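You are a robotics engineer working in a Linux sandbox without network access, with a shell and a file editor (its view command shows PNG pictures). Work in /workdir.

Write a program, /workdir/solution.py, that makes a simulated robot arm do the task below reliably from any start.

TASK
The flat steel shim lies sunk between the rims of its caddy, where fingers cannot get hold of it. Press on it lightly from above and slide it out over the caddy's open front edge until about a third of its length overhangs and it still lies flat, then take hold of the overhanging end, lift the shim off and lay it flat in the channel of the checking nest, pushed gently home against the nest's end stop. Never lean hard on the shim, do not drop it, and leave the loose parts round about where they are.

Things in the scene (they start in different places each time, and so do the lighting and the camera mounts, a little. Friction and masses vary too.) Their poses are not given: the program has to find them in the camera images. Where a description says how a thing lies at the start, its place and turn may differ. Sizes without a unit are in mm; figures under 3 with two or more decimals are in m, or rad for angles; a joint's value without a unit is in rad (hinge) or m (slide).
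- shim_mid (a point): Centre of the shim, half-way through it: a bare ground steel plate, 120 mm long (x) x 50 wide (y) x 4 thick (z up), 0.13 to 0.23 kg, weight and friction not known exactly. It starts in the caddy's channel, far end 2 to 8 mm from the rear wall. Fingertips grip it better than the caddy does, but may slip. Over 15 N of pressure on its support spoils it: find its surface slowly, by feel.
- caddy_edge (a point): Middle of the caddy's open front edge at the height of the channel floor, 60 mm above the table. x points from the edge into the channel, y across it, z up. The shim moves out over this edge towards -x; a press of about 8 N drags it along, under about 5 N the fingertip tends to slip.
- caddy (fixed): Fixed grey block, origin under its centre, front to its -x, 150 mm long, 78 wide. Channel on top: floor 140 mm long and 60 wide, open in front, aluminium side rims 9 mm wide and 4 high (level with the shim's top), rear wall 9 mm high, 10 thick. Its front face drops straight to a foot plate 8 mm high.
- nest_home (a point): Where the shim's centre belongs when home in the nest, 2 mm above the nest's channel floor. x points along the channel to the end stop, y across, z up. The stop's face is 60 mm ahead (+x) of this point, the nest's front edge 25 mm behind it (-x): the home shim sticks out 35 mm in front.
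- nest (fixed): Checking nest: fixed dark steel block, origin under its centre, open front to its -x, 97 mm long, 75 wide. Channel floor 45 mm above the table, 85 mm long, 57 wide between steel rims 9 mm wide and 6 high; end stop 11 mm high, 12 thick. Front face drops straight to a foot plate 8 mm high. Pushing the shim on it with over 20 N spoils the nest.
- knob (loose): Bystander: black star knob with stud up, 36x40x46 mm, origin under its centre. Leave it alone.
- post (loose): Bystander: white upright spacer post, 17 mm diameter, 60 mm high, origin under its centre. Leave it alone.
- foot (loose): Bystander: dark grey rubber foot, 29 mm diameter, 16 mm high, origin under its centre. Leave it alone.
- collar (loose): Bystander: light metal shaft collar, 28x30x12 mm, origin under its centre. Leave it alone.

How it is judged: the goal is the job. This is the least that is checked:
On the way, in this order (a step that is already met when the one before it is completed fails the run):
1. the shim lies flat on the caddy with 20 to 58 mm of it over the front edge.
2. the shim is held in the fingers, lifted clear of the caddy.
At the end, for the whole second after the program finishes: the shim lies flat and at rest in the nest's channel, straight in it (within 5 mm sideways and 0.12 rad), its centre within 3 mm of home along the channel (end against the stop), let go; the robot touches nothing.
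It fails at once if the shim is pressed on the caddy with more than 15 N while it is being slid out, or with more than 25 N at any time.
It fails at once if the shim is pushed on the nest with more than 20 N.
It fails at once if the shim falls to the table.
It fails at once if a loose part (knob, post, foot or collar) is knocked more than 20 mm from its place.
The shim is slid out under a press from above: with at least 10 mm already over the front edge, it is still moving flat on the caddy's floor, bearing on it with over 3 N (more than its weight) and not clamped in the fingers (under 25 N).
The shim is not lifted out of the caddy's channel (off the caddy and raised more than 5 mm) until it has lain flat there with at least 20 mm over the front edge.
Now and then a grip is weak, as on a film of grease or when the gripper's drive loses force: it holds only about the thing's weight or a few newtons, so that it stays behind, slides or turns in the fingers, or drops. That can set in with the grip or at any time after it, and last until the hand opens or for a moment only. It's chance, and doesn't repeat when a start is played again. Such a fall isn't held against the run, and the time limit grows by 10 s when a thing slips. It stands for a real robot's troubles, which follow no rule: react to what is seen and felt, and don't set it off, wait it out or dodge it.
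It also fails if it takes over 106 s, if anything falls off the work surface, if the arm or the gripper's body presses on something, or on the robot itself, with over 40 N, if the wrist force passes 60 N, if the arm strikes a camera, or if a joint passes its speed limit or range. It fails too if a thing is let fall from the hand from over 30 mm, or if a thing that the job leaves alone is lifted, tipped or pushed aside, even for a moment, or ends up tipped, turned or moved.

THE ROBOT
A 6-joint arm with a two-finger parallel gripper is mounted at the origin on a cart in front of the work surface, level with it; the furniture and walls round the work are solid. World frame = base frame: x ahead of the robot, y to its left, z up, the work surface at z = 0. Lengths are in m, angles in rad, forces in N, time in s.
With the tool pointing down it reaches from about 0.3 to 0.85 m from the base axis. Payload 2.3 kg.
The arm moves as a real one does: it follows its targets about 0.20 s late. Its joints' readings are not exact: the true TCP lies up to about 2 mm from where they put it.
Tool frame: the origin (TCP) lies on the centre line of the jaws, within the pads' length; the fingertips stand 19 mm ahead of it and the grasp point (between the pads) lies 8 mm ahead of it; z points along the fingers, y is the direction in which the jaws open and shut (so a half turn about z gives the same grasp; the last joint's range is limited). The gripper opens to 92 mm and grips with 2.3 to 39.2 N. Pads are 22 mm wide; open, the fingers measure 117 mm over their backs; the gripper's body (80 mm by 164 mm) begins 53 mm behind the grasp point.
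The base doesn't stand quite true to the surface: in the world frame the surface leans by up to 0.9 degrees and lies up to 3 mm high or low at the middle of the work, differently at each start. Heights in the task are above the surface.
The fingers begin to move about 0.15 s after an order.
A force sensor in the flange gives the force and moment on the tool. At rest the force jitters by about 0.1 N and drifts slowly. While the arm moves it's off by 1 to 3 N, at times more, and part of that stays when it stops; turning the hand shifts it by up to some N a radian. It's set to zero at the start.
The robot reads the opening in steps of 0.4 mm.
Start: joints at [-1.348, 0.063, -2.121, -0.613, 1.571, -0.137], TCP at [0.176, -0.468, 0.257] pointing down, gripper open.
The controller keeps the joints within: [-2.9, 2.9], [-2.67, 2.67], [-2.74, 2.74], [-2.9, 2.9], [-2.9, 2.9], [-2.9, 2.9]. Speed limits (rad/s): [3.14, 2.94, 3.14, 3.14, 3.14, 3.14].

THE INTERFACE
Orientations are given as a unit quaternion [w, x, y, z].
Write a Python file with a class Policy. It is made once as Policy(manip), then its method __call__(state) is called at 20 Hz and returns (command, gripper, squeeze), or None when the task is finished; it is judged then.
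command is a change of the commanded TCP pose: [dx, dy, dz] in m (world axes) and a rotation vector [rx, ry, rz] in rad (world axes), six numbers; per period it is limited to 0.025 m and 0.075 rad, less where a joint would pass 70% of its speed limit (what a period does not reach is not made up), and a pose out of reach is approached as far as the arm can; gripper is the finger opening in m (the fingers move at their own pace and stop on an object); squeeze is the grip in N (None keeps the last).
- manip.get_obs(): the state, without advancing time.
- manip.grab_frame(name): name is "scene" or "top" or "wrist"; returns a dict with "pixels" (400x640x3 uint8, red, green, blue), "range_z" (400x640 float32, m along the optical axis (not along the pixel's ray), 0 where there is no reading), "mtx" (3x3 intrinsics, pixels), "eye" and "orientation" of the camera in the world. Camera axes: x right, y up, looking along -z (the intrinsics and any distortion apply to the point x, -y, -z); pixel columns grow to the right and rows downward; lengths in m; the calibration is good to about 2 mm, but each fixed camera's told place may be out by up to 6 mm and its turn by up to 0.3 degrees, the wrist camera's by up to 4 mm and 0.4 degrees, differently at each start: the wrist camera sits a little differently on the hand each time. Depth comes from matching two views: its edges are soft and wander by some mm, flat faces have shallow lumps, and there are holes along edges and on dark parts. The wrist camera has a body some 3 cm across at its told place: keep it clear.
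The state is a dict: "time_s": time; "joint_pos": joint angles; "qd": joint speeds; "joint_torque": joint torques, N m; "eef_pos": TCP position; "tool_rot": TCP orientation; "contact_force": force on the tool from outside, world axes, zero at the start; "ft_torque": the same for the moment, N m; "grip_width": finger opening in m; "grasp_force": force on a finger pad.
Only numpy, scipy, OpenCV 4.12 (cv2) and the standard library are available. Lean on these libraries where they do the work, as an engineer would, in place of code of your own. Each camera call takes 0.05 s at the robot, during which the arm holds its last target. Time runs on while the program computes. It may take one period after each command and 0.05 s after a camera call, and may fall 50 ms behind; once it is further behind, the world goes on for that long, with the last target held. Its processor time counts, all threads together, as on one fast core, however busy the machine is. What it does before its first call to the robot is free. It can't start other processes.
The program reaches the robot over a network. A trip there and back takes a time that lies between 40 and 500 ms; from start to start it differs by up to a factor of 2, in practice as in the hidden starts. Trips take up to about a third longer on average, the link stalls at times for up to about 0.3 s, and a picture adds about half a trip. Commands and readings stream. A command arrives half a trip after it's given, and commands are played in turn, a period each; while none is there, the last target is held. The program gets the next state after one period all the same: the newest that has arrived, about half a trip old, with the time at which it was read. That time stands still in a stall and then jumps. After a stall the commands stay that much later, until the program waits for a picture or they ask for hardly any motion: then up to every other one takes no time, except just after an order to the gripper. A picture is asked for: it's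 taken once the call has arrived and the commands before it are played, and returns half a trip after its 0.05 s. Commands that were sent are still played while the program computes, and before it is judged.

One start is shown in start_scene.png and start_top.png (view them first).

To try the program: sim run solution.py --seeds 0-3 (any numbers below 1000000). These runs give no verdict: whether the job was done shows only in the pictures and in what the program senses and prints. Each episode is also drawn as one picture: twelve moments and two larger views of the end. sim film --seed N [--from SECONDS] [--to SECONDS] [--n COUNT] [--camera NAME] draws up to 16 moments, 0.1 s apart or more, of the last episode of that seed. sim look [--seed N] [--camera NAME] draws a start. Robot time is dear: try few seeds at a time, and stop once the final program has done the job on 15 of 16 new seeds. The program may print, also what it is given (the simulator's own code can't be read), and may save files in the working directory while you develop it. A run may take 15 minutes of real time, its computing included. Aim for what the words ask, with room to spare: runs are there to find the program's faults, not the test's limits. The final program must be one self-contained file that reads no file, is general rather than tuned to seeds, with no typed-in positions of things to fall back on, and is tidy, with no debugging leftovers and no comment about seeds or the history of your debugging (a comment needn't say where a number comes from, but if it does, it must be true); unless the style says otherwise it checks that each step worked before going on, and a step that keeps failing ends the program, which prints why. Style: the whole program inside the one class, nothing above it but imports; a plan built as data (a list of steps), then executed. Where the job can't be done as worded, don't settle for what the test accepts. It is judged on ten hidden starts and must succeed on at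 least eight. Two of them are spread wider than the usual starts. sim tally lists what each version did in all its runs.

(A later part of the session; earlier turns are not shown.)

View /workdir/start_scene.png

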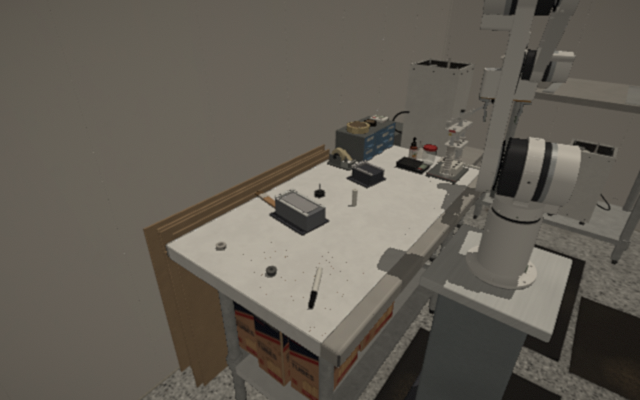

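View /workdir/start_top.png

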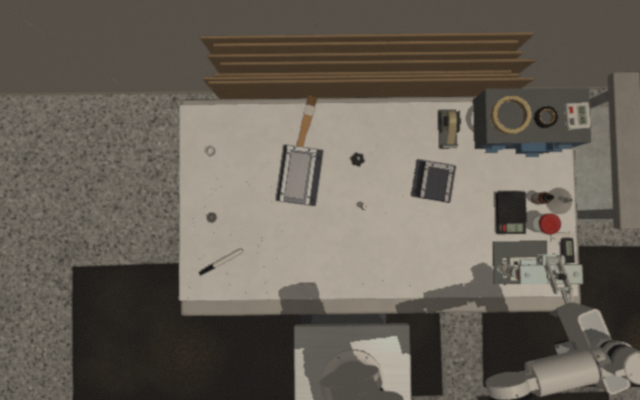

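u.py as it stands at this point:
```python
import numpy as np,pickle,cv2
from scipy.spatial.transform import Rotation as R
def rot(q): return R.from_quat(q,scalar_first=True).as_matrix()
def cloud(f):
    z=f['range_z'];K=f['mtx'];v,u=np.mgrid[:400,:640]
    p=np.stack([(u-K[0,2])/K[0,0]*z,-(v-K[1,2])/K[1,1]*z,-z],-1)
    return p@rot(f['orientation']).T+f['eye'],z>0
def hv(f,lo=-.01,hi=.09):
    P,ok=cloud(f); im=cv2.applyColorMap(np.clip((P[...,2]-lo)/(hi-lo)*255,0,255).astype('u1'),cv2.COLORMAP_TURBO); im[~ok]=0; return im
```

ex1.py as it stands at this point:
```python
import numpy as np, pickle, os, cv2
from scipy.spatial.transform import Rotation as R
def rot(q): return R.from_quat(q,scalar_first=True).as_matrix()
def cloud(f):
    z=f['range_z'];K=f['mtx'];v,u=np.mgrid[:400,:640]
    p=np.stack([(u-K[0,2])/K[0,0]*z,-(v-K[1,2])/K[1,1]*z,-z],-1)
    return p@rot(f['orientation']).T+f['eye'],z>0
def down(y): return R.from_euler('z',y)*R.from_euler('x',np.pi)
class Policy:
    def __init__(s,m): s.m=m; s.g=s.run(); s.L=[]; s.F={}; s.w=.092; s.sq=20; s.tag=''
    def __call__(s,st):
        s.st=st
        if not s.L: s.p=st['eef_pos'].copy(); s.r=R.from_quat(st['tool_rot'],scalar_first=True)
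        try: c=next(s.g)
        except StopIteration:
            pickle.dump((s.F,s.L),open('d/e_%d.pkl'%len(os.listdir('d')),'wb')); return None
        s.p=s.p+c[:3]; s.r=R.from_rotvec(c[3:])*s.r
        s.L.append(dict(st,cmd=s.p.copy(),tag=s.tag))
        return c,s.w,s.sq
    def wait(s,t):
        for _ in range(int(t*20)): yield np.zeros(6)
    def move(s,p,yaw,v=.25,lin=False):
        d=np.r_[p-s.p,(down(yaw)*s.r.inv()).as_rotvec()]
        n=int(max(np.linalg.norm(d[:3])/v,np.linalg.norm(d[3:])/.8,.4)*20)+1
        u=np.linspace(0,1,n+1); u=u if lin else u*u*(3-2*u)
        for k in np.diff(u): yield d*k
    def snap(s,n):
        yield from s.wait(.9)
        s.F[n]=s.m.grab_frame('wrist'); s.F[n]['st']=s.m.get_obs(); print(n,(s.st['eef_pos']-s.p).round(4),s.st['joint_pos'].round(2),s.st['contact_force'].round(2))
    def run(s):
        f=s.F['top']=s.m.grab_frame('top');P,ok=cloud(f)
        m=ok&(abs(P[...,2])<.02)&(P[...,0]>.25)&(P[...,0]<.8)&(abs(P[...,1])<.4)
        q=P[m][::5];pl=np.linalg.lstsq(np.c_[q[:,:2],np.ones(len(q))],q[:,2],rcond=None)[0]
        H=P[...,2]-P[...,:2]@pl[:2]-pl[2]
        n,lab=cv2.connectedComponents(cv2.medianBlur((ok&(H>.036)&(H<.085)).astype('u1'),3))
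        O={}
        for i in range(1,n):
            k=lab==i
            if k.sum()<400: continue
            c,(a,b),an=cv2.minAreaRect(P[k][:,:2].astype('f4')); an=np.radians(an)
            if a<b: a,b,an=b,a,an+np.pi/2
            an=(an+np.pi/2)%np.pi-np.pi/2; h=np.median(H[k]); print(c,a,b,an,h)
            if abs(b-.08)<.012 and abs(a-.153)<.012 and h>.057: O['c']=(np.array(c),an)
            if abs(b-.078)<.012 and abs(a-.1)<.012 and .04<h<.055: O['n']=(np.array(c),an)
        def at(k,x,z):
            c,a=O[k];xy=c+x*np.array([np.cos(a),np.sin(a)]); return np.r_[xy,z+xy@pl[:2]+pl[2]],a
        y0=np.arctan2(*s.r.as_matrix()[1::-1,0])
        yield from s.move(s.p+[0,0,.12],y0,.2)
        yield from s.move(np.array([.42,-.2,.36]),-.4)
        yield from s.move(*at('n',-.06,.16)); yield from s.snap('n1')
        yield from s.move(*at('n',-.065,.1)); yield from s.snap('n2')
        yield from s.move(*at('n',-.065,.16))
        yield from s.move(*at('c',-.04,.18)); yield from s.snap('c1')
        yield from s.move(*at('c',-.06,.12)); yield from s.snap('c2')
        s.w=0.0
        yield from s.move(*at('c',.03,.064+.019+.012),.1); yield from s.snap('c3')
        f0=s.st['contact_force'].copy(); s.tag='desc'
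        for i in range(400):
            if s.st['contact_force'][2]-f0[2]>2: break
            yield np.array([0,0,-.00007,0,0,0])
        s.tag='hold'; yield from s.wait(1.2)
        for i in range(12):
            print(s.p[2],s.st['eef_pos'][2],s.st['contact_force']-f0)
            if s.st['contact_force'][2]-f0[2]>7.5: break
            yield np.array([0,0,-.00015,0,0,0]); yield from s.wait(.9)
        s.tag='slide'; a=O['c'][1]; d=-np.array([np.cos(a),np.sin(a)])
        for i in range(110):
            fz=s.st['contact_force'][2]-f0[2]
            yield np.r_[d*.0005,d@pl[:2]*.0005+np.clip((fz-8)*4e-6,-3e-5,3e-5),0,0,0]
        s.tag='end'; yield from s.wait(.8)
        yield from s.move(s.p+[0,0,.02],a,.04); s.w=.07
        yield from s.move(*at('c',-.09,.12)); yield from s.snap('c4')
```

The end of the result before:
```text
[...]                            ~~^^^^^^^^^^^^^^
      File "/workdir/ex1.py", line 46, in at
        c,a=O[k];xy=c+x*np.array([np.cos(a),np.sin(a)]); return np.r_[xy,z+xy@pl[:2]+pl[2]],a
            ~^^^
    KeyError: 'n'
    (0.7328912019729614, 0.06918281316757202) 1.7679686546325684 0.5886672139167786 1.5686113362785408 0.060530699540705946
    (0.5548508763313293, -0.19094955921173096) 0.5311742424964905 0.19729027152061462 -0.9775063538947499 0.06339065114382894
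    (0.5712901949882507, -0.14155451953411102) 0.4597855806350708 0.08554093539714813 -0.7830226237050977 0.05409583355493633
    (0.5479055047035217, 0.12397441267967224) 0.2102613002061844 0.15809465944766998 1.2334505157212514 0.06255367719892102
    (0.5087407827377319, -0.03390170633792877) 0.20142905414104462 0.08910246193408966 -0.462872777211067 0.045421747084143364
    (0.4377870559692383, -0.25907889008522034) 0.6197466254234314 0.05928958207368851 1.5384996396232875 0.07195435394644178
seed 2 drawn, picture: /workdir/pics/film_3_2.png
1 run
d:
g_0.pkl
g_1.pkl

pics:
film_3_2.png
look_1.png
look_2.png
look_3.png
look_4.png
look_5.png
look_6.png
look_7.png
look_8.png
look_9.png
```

```bash
cd /workdir; python3 - <<'E'
s=open('ex1.py').read()
s=s.replace("n,lab=cv2.connectedComponents(cv2.medianBlur((ok&(H>.036)&(H<.085)).astype('u1'),3))","Hm=cv2.medianBlur(np.where(ok,H,0).astype('f4'),3); n,lab=cv2.connectedComponents(cv2.morphologyEx(((Hm>.036)&(Hm<.085)).astype('u1'),cv2.MORPH_OPEN,np.ones((3,3),'u1')))")
s=s.replace("c,(a,b),an=cv2.minAreaRect(P[k][:,:2].astype('f4'))","k&=ok&(abs(H-np.median(H[k]))<.012)\n            c,(a,b),an=cv2.minAreaRect(P[k][:,:2].astype('f4'))")
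open('ex1.py','w').write(s)
import ex1,pickle
for i in (0,1):
    F=pickle.load(open(f'd/g_{i}.pkl','rb'))
    class M:
        def grab_frame(s,n): return F[n]
    ex1.Policy(M())(F['st'])
E
```

```text
(1.010542869567871, 0.08878034353256226) 1.6476062536239624 0.010884898714721203 -1.5698062621998115 0.05496909515127796
(0.6875863075256348, -0.26486507058143616) 0.08814924955368042 0.056573107838630676 -0.11136873625520582 0.05205792013403314
(0.6105663776397705, -0.14066098630428314) 0.14679783582687378 0.07972712814807892 0.27909115959897934 0.06203099082324915
(0.46098408102989197, 0.22186830639839172) 0.0941319540143013 0.07771676033735275 -0.08030136424277767 0.04694022268012321
(0.4234110414981842, -0.5174686908721924) 0.05584953725337982 0.052393313497304916 -1.2268400838424842 0.07275310728098333
(1.0210511684417725, 0.066386878490448) 1.7500885725021362 0.013597195036709309 1.5696421127784563 0.0605730514072955
(0.6884356737136841, -0.36628133058547974) 0.16911479830741882 0.07174868881702423 0.5564969377021023 0.06381320160378415
(0.6966271996498108, -0.27413514256477356) 0.09059024602174759 0.05137043818831444 0.07664432807863775 0.05393186133259853
(0.5672953128814697, 0.17926786839962006) 0.15130773186683655 0.08146636933088303 -0.25646148086824905 0.062760361428263
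(0.5518365502357483, -0.05687616020441055) 0.09771919250488281 0.07740141451358795 -0.2214788625792412 0.04535474811706927
(0.4290670156478882, -0.5243881940841675) 0.05832221359014511 0.05307210236787796 1.5361541936512548 0.07324492539095756
```

```bash
cd /workdir; sim run ex1.py --seeds 2; ls d
```

```text
seed 2: ran (37.78 s)
  peaks (forces smoothed over 0.04 s; joint_speed as a share of its limit): {'wrist_N': 8.84, 'joint_speed': 0.32}
  printed:
    (1.0210511684417725, 0.066386878490448) 1.7500885725021362 0.013597195036709309 1.5696421127784563 0.0605730514072955
    (0.6884356737136841, -0.36628133058547974) 0.16911479830741882 0.07174868881702423 0.5564969377021023 0.06381320160378415
    (0.6966271996498108, -0.27413514256477356) 0.09059024602174759 0.05137043818831444 0.07664432807863775 0.05393186133259853
    (0.5672953128814697, 0.17926786839962006) 0.15130773186683655 0.08146636933088303 -0.25646148086824905 0.062760361428263
    (0.5518365502357483, -0.05687616020441055) 0.09771919250488281 0.07740141451358795 -0.2214788625792412 0.04535474811706927
    (0.4290670156478882, -0.5243881940841675) 0.05832221359014511 0.05307210236787796 1.5361541936512548 0.07324492539095756
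    n1 [ 0.0001 -0.0007  0.0016] [-0.23  0.28 -2.27 -0.99  1.57 -0.01] [0.78 1.37 0.42]
    n2 [ 0.0007 -0.0005  0.0021] [-0.23  0.47 -2.33 -1.23  1.57 -0.01] [-0.12  1.85  0.11]
    c1 [ 0.     -0.001   0.0006] [ 0.22  0.36 -2.04 -0.83  1.57  0.48] [0.37 0.83 0.14]
    c2 [ 0.0005 -0.0004  0.0016] [ 0.24  0.48 -2.14 -1.05  1.57  0.5 ] [-0.27  0.92 -0.03]
    c3 [ 0.     -0.0004  0.0012] [ 0.17  0.67 -1.88 -0.98  1.57  0.43] [-0.5   1.12  0.39]
    0.08229051600950199 0.08376981476463378 [-2.21425071 -0.78028872  6.85269569]
    0.082140516009502 0.08376364703500686 [-2.56533968 -0.99696334  7.43733599]
    0.081990516009502 0.08375826660953475 [-2.98789623 -1.07588161  8.31166324]
    c4 [ 0.0003 -0.0007 -0.0001] [ 0.27  0.45 -2.22 -1.09  1.57  0.52] [ 0.64  1.46 -0.33]
seed 2 drawn, picture: /workdir/pics/film_4_2.png
1 run
e_2.pkl
g_0.pkl
g_1.pkl
```

```bash
cd /workdir; python3 -c "
from u import *
F,L=pickle.load(open('d/e_2.pkl','rb'))
ks=['n1','n2','c1','c2','c3','c4']
im=[np.vstack([F[k]['pixels'][...,::-1],hv(F[k],.03,.08)]) for k in ks]
cv2.imwrite('m.png',np.vstack([np.hstack(im[:3]),np.hstack(im[3:])]))
for l in L[::4]:
  if l['tag'] and l['time_s']>20: print(l['tag'],round(l['time_s'],2),(l['cmd']*1e3).round(2),(l['eef_pos']*1e3).round(2),l['contact_force'].round(2),round(l['grip_width'],4),round(l['grasp_force'],1))
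"; python3 -c "import matplotlib"
```

View /workdir/m.png

View /workdir/pics/film_4_2.png

```text
desc 20.12 [596.31 171.66  88.52] [596.37 171.2   89.99] [-0.1   1.44 -0.37] 0.0004 0.0
desc 20.33 [596.31 171.66  88.24] [596.39 171.21  89.71] [-0.14  1.37 -0.17] 0.0004 0.0
desc 20.54 [596.31 171.66  87.96] [596.41 171.21  89.44] [ 0.11  1.27 -0.56] 0.0004 0.0
desc 20.73 [596.31 171.66  87.68] [596.42 171.21  89.19] [ 0.11  1.44 -0.47] 0.0004 0.0
desc 20.93 [596.31 171.66  87.4 ] [596.44 171.21  88.92] [ 0.05  1.49 -0.23] 0.0004 0.0
desc 21.12 [596.31 171.66  87.12] [596.45 171.21  88.67] [-0.11  1.62 -0.12] 0.0004 0.0
desc 21.33 [596.31 171.66  86.84] [596.47 171.22  88.38] [-0.21  1.7   0.01] 0.0004 0.0
desc 21.53 [596.31 171.66  86.56] [596.48 171.22  88.11] [ 0.08  1.61 -0.06] 0.0004 0.0
desc 21.72 [596.31 171.66  86.28] [596.34 171.2   87.73] [0.02 1.09 0.45] 0.0004 0.0
desc 21.93 [596.31 171.66  86.  ] [596.36 171.2   87.45] [0.23 0.79 0.04] 0.0004 0.0
desc 22.14 [596.31 171.66  85.72] [596.37 171.2   87.18] [0.15 1.02 0.01] 0.0004 0.0
desc 22.32 [596.31 171.66  85.44] [596.39 171.21  86.96] [0.24 1.14 0.07] 0.0004 0.0
desc 22.53 [596.31 171.66  85.16] [596.4  171.21  86.67] [ 0.13  0.58 -0.11] 0.0004 0.0
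desc 22.68 [596.31 171.66  84.88] [596.42 171.21  86.44] [-0.06  0.83  0.16] 0.0004 0.0
desc 22.92 [596.31 171.66  84.6 ] [596.43 171.21  86.1 ] [0.06 0.96 0.41] 0.0004 0.0
desc 23.14 [596.31 171.66  84.32] [596.45 171.21  85.81] [-0.19  0.83  0.74] 0.0004 0.0
desc 23.32 [596.31 171.66  84.04] [596.45 171.22  85.55] [-0.2   1.04  0.4 ] 0.0004 0.0
desc 23.52 [596.31 171.66  83.76] [596.47 171.22  85.31] [-0.5   0.82  0.77] 0.0004 0.0
desc 23.73 [596.31 171.66  83.48] [596.46 171.22  85.01] [-0.12  1.13  0.67] 0.0004 0.0
desc 23.93 [596.31 171.66  83.2 ] [596.34 171.19  84.63] [-0.39  0.91  0.86] 0.0004 0.0
desc 24.14 [596.31 171.66  82.92] [596.35 171.2   84.35] [0.16 1.33 1.12] 0.0004 0.0
desc 24.32 [596.31 171.66  82.64] [596.36 171.2   84.1 ] [0.01 1.3  0.92] 0.0004 0.0
desc 24.53 [596.31 171.66  82.36] [596.38 171.2   83.85] [-0.37  0.92  1.67] 0.0004 0.4
hold 24.74 [596.31 171.66  82.29] [596.54 171.24  83.81] [-1.33  0.67  4.12] 0.0004 1.6
hold 24.93 [596.31 171.66  82.29] [596.66 171.26  83.78] [-2.07  0.43  6.77] 0.0004 2.9
hold 25.06 [596.31 171.66  82.29] [596.74 171.27  83.77] [-2.36  0.3   7.18] 0.0004 3.3
hold 25.34 [596.31 171.66  82.29] [596.76 171.28  83.77] [-2.48  0.18  7.26] 0.0004 3.4
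hold 25.54 [596.31 171.66  82.29] [596.76 171.28  83.77] [-2.63  0.34  7.41] 0.0004 3.3
hold 25.74 [596.31 171.66  82.29] [596.76 171.28  83.77] [-2.61  0.41  7.53] 0.0004 3.3
hold 25.94 [596.31 171.66  82.14] [596.75 171.28  83.77] [-2.53  0.36  7.34] 0.0004 3.3
hold 26.12 [596.31 171.66  82.14] [596.76 171.28  83.77] [-2.53  0.24  7.39] 0.0004 3.3
hold 26.34 [596.31 171.66  82.14] [596.82 171.29  83.76] [-2.72  0.11  7.57] 0.0004 3.7
hold 26.53 [596.31 171.66  82.14] [596.84 171.29  83.76] [-2.94  0.39  7.89] 0.0004 3.8
hold 26.74 [596.31 171.66  82.14] [596.84 171.29  83.76] [-2.81 -0.02  7.9 ] 0.0004 3.8
hold 26.94 [596.31 171.66  81.99] [596.84 171.29  83.76] [-3.11  0.1   7.69] 0.0004 3.8
hold 27.11 [596.31 171.66  81.99] [596.83 171.29  83.76] [-2.99  0.01  7.75] 0.0004 3.8
hold 27.34 [596.31 171.66  81.99] [596.91 171.31  83.76] [-3.27  0.08  8.45] 0.0004 4.1
hold 27.51 [596.31 171.66  81.99] [596.91 171.3   83.76] [-3.62  0.26  8.51] 0.0004 4.1
slide 27.73 [595.83 171.78  81.99] [596.92 171.31  83.76] [-3.49  0.04  8.7 ] 0.0004 4.1
slide 27.94 [593.9  172.29  81.99] [596.91 171.31  83.76] [-3.37  0.12  8.53] 0.0004 4.1
slide 28.14 [591.96 172.8   81.99] [596.93 171.31  83.76] [-2.95  0.3   7.63] 0.0004 3.6
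slide 28.34 [590.03 173.31  81.95] [596.61 171.23  83.78] [2.31 0.87 6.36] 0.0004 2.9
slide 28.52 [588.09 173.81  81.91] [595.13 170.98  83.77] [2.61 0.99 5.86] 0.0004 2.9
slide 28.73 [586.16 174.32  81.87] [593.24 171.2   83.77] [3.44 0.37 6.08] 0.0004 2.9
slide 28.93 [584.22 174.83  81.84] [591.39 171.66  83.77] [2.64 1.   5.84] 0.0004 3.0
slide 29.12 [582.29 175.34  81.8 ] [589.57 172.14  83.76] [2.71 0.11 5.88] 0.0004 3.1
slide 29.3 [580.35 175.84  81.76] [587.91 172.6   83.76] [ 2.3  -0.02  5.87] 0.0004 3.1
slide 29.52 [578.42 176.35  81.73] [585.85 173.16  83.76] [2.31 0.44 6.54] 0.0004 3.2
slide 29.73 [576.48 176.86  81.7 ] [583.84 173.7   83.75] [2.55 0.7  6.54] 0.0004 3.2
slide 29.94 [574.55 177.37  81.66] [581.88 174.23  83.75] [ 2.19 -0.07  6.18] 0.0004 3.3
slide 30.13 [572.62 177.87  81.63] [580.05 174.73  83.75] [3.02 0.38 6.59] 0.0004 3.3
slide 30.34 [570.68 178.38  81.6 ] [578.07 175.27  83.75] [2.71 0.58 7.17] 0.0004 3.3
slide 30.54 [568.75 178.89  81.57] [576.17 175.79  83.74] [2.54 0.71 5.99] 0.0004 3.4
slide 30.63 [566.81 179.39  81.54] [575.3  176.03  83.75] [2.14 0.28 6.73] 0.0004 3.4
slide 30.93 [564.88 179.9   81.51] [572.53 176.77  83.74] [ 2.77 -0.06  7.13] 0.0004 3.5
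slide 31.12 [562.94 180.41  81.49] [571.72 176.99  83.74] [2.78 0.11 6.52] 0.0004 3.4
slide 31.32 [561.01 180.92  81.46] [570.51 177.32  83.74] [3.19 0.02 7.15] 0.0004 3.5
slide 31.52 [559.07 181.42  81.44] [568.62 177.82  83.74] [3.34 0.66 6.52] 0.0004 3.6
slide 31.72 [557.14 181.93  81.41] [566.71 178.34  83.73] [3.   0.91 7.29] 0.0004 3.6
slide 31.94 [555.2  182.44  81.39] [564.57 178.92  83.73] [2.42 0.75 7.3 ] 0.0004 3.6
slide 32.14 [553.27 182.95  81.37] [562.65 179.44  83.73] [3.08 0.61 7.12] 0.0004 3.7
slide 32.33 [551.33 183.45  81.35] [560.83 179.94  83.73] [3.35 0.77 7.41] 0.0004 3.7
slide 32.48 [549.4  183.96  81.33] [559.47 180.31  83.73] [2.22 0.42 7.67] 0.0004 3.7
slide 32.74 [547.47 184.47  81.32] [556.92 181.    83.73] [2.56 0.47 7.69] 0.0004 3.8
slide 32.9 [545.53 184.98  81.3 ] [555.41 181.42  83.73] [2.82 0.76 7.19] 0.0004 3.8
slide 33.14 [543.6  185.48  81.29] [553.09 182.04  83.72] [2.74 0.29 7.25] 0.0004 3.9
end 33.33 [543.11 185.61  81.28] [551.26 182.54  83.72] [2.86 0.73 7.78] 0.0004 3.9
end 33.51 [543.11 185.61  81.28] [549.57 182.99  83.71] [2.92 0.7  7.67] 0.0004 3.9
end 33.69 [543.11 185.61  81.28] [547.82 183.47  83.72] [2.73 0.26 8.  ] 0.0004 3.9
end 33.93 [543.11 185.61  81.28] [546.05 183.94  83.72] [3.09 0.03 7.56] 0.0004 3.9
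end 34.13 [543.11 185.61  84.93] [545.93 183.97  83.72] [3.58 0.   7.4 ] 0.0004 3.8
end 34.29 [543.11 185.61  95.27] [545.92 183.97  83.71] [3.53 0.27 7.64] 0.0004 3.9
end 34.47 [543.11 185.61 101.28] [545.78 183.97  83.76] [2.52 0.8  3.38] 0.0004 1.9
end 34.74 [516.89 192.48 110.36] [542.56 184.45  90.05] [-0.93  1.32 -0.9 ] 0.0004 0.0
end 34.94 [482.4  201.53 122.31] [542.66 184.92  98.63] [-0.53  1.21 -0.34] 0.0004 0.0
end 35.11 [480.24 202.1  123.06] [540.55 186.37 103.48] [ 0.76  1.05 -1.17] 0.0048 0.0
end 35.33 [480.24 202.1  123.06] [505.04 194.97 114.  ] [-0.08  0.81 -0.62] 0.0331 0.0
end 35.54 [480.24 202.1  123.06] [482.99 201.13 123.97] [-0.3   1.74 -0.37] 0.0603 0.0
end 35.73 [480.24 202.1  123.06] [481.61 201.56 123.73] [ 0.75  1.17 -0.7 ] 0.0699 0.0
Traceback (most recent call last):
  File "<string>", line 1, in <module>
    import matplotlib
ModuleNotFoundError: No module named 'matplotlib'
```

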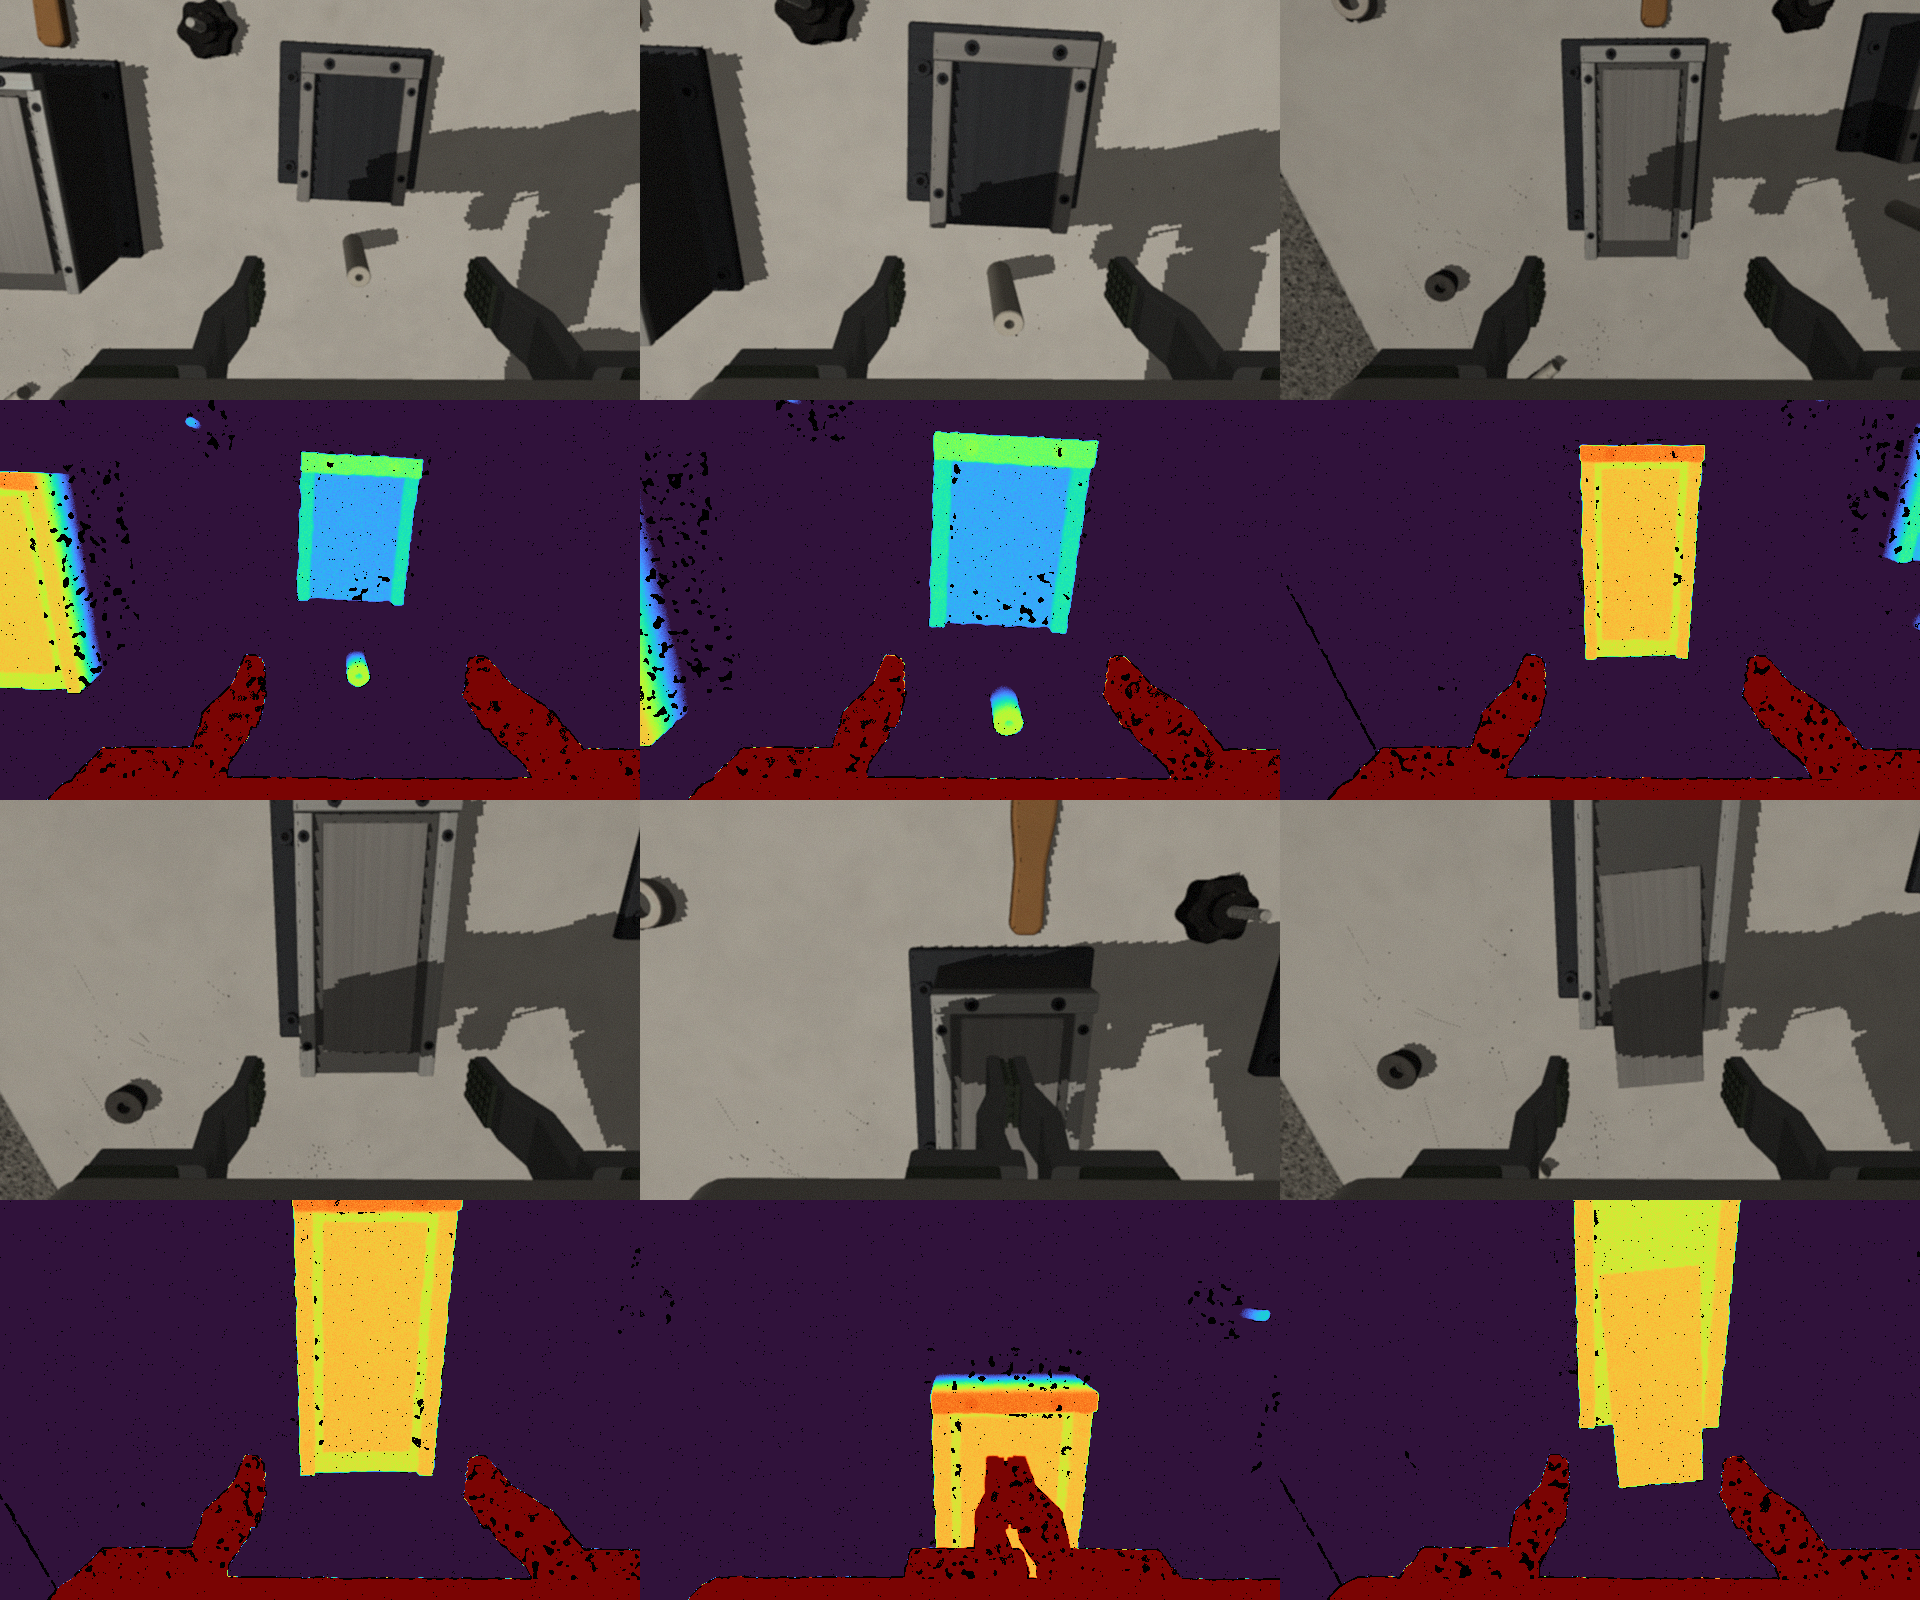

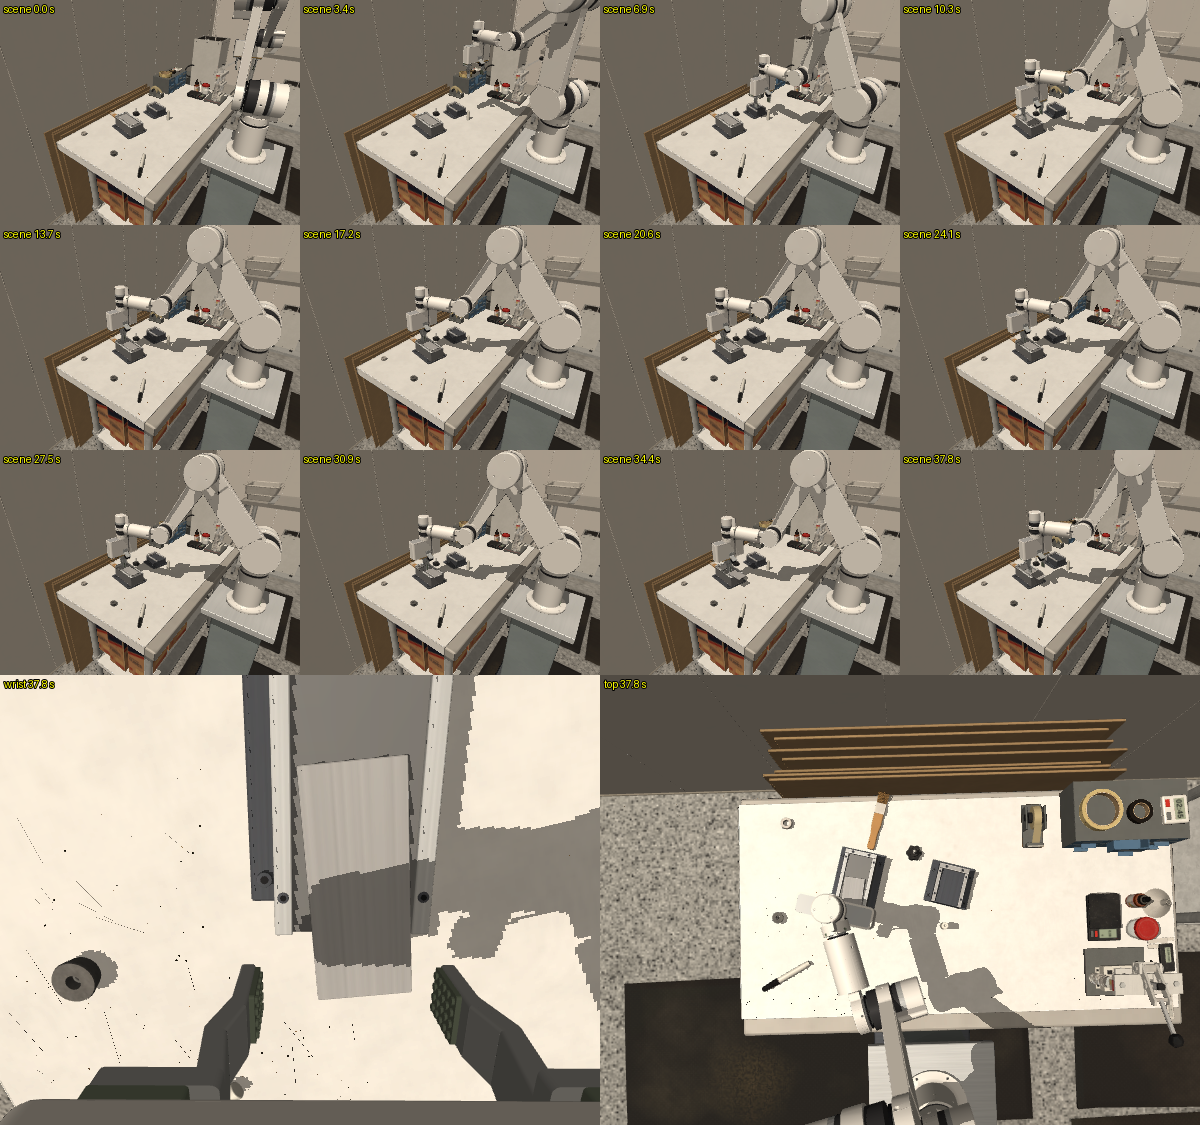

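```bash
cd /workdir; cat > a1.py <<'E'
from u import *
F,L=pickle.load(open('d/e_2.pkl','rb'))
G=pickle.load(open('d/g_0.pkl','rb'));G['wrist']['st']=G['st']
rows=[]
for f in (F['n1'],F['c4'],G['wrist']):
    P,ok=cloud(f);st=f['st'];Q=((P-st['eef_pos'])@rot(st['tool_rot']))[ok]*1e3
    Q=Q[(Q[:,2]<30)&(abs(Q[:,0])<50)&(abs(Q[:,1])<90)]
    ims=[]
    for a,b in((1,2),(0,2),(1,0)):
        im=np.full((600,720 if a==1 else 400,3),255,'u1');W=im.shape[1]
        for g in range(-100,100,10):
            cv2.line(im,(W//2+g*4,0),(W//2+g*4,599),(220,220,220) if g else (0,0,255));cv2.line(im,(0,400+g*4),(W,400+g*4),(220,220,220) if g else (0,0,255))
        im[np.clip((400+Q[:,b]*4).astype(int),0,599),np.clip((W//2+Q[:,a]*4).astype(int),0,W-1)]=0
        ims.append(im)
    rows.append(np.hstack(ims))
cv2.imwrite('m.png',np.vstack(rows))
ims=[]
for k in ('n1','n2','c1','c4'):
    P,ok=cloud(F[k]);m=ok&(abs(P[...,2])<.01)
    for t in (.004,.002,.001):
        q=P[m];pl=np.linalg.lstsq(np.c_[q[:,:2],np.ones(len(q))],q[:,2],rcond=None)[0];H=P[...,2]-P[...,:2]@pl[:2]-pl[2];m=ok&(abs(H)<t)
    print(k,pl,H[m].std(),[np.median(H[ok&(abs(H-h)<.0018)]).round(5) for h in (.008,.045,.051,.056,.06,.064,.069)])
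    im=cv2.applyColorMap(np.clip((H+.004)/.016*255,0,255).astype('u1'),cv2.COLORMAP_TURBO);im[~ok]=0;ims.append(im)
cv2.imwrite('m2.png',np.vstack([np.hstack(ims[:2]),np.hstack(ims[2:])]))
P,ok=cloud(F['top']);m=ok&(abs(P[...,2])<.02)&(P[...,0]>.25)&(P[...,0]<.8)&(abs(P[...,1])<.4)
q=P[m];print(np.linalg.lstsq(np.c_[q[:,:2],np.ones(len(q))],q[:,2],rcond=None)[0])
E
python3 a1.py 2>/dev/null
```

View /workdir/m.png

View /workdir/m2.png

```text
n1 [-0.00268074  0.00770005 -0.0019613 ] 0.0005002493741316078 [np.float64(0.00801), np.float64(0.04498), np.float64(0.0509), np.float64(0.05596), np.float64(0.06007), np.float64(0.06387), np.float64(0.06889)]
n2 [-0.00269707  0.00774223 -0.00181748] 0.0004913374632673924 [np.float64(0.00796), np.float64(0.04497), np.float64(0.05093), np.float64(0.05597), np.float64(0.05973), np.float64(0.06359), np.float64(0.06904)]
c1 [-0.00203269  0.00633152 -0.00114889] 0.0005042028829050563 [np.float64(0.00797), np.float64(0.04495), np.float64(0.05079), np.float64(0.05587), np.float64(0.06014), np.float64(0.06389), np.float64(0.06892)]
c4 [-0.00200771  0.0063311  -0.0012763 ] 0.0004955894278419654 [np.float64(0.00795), np.float64(0.04516), np.float64(0.05148), np.float64(0.05595), np.float64(0.06002), np.float64(0.06393), np.float64(0.06891)]
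[ 0.00394747  0.01163728 -0.00115152]
```

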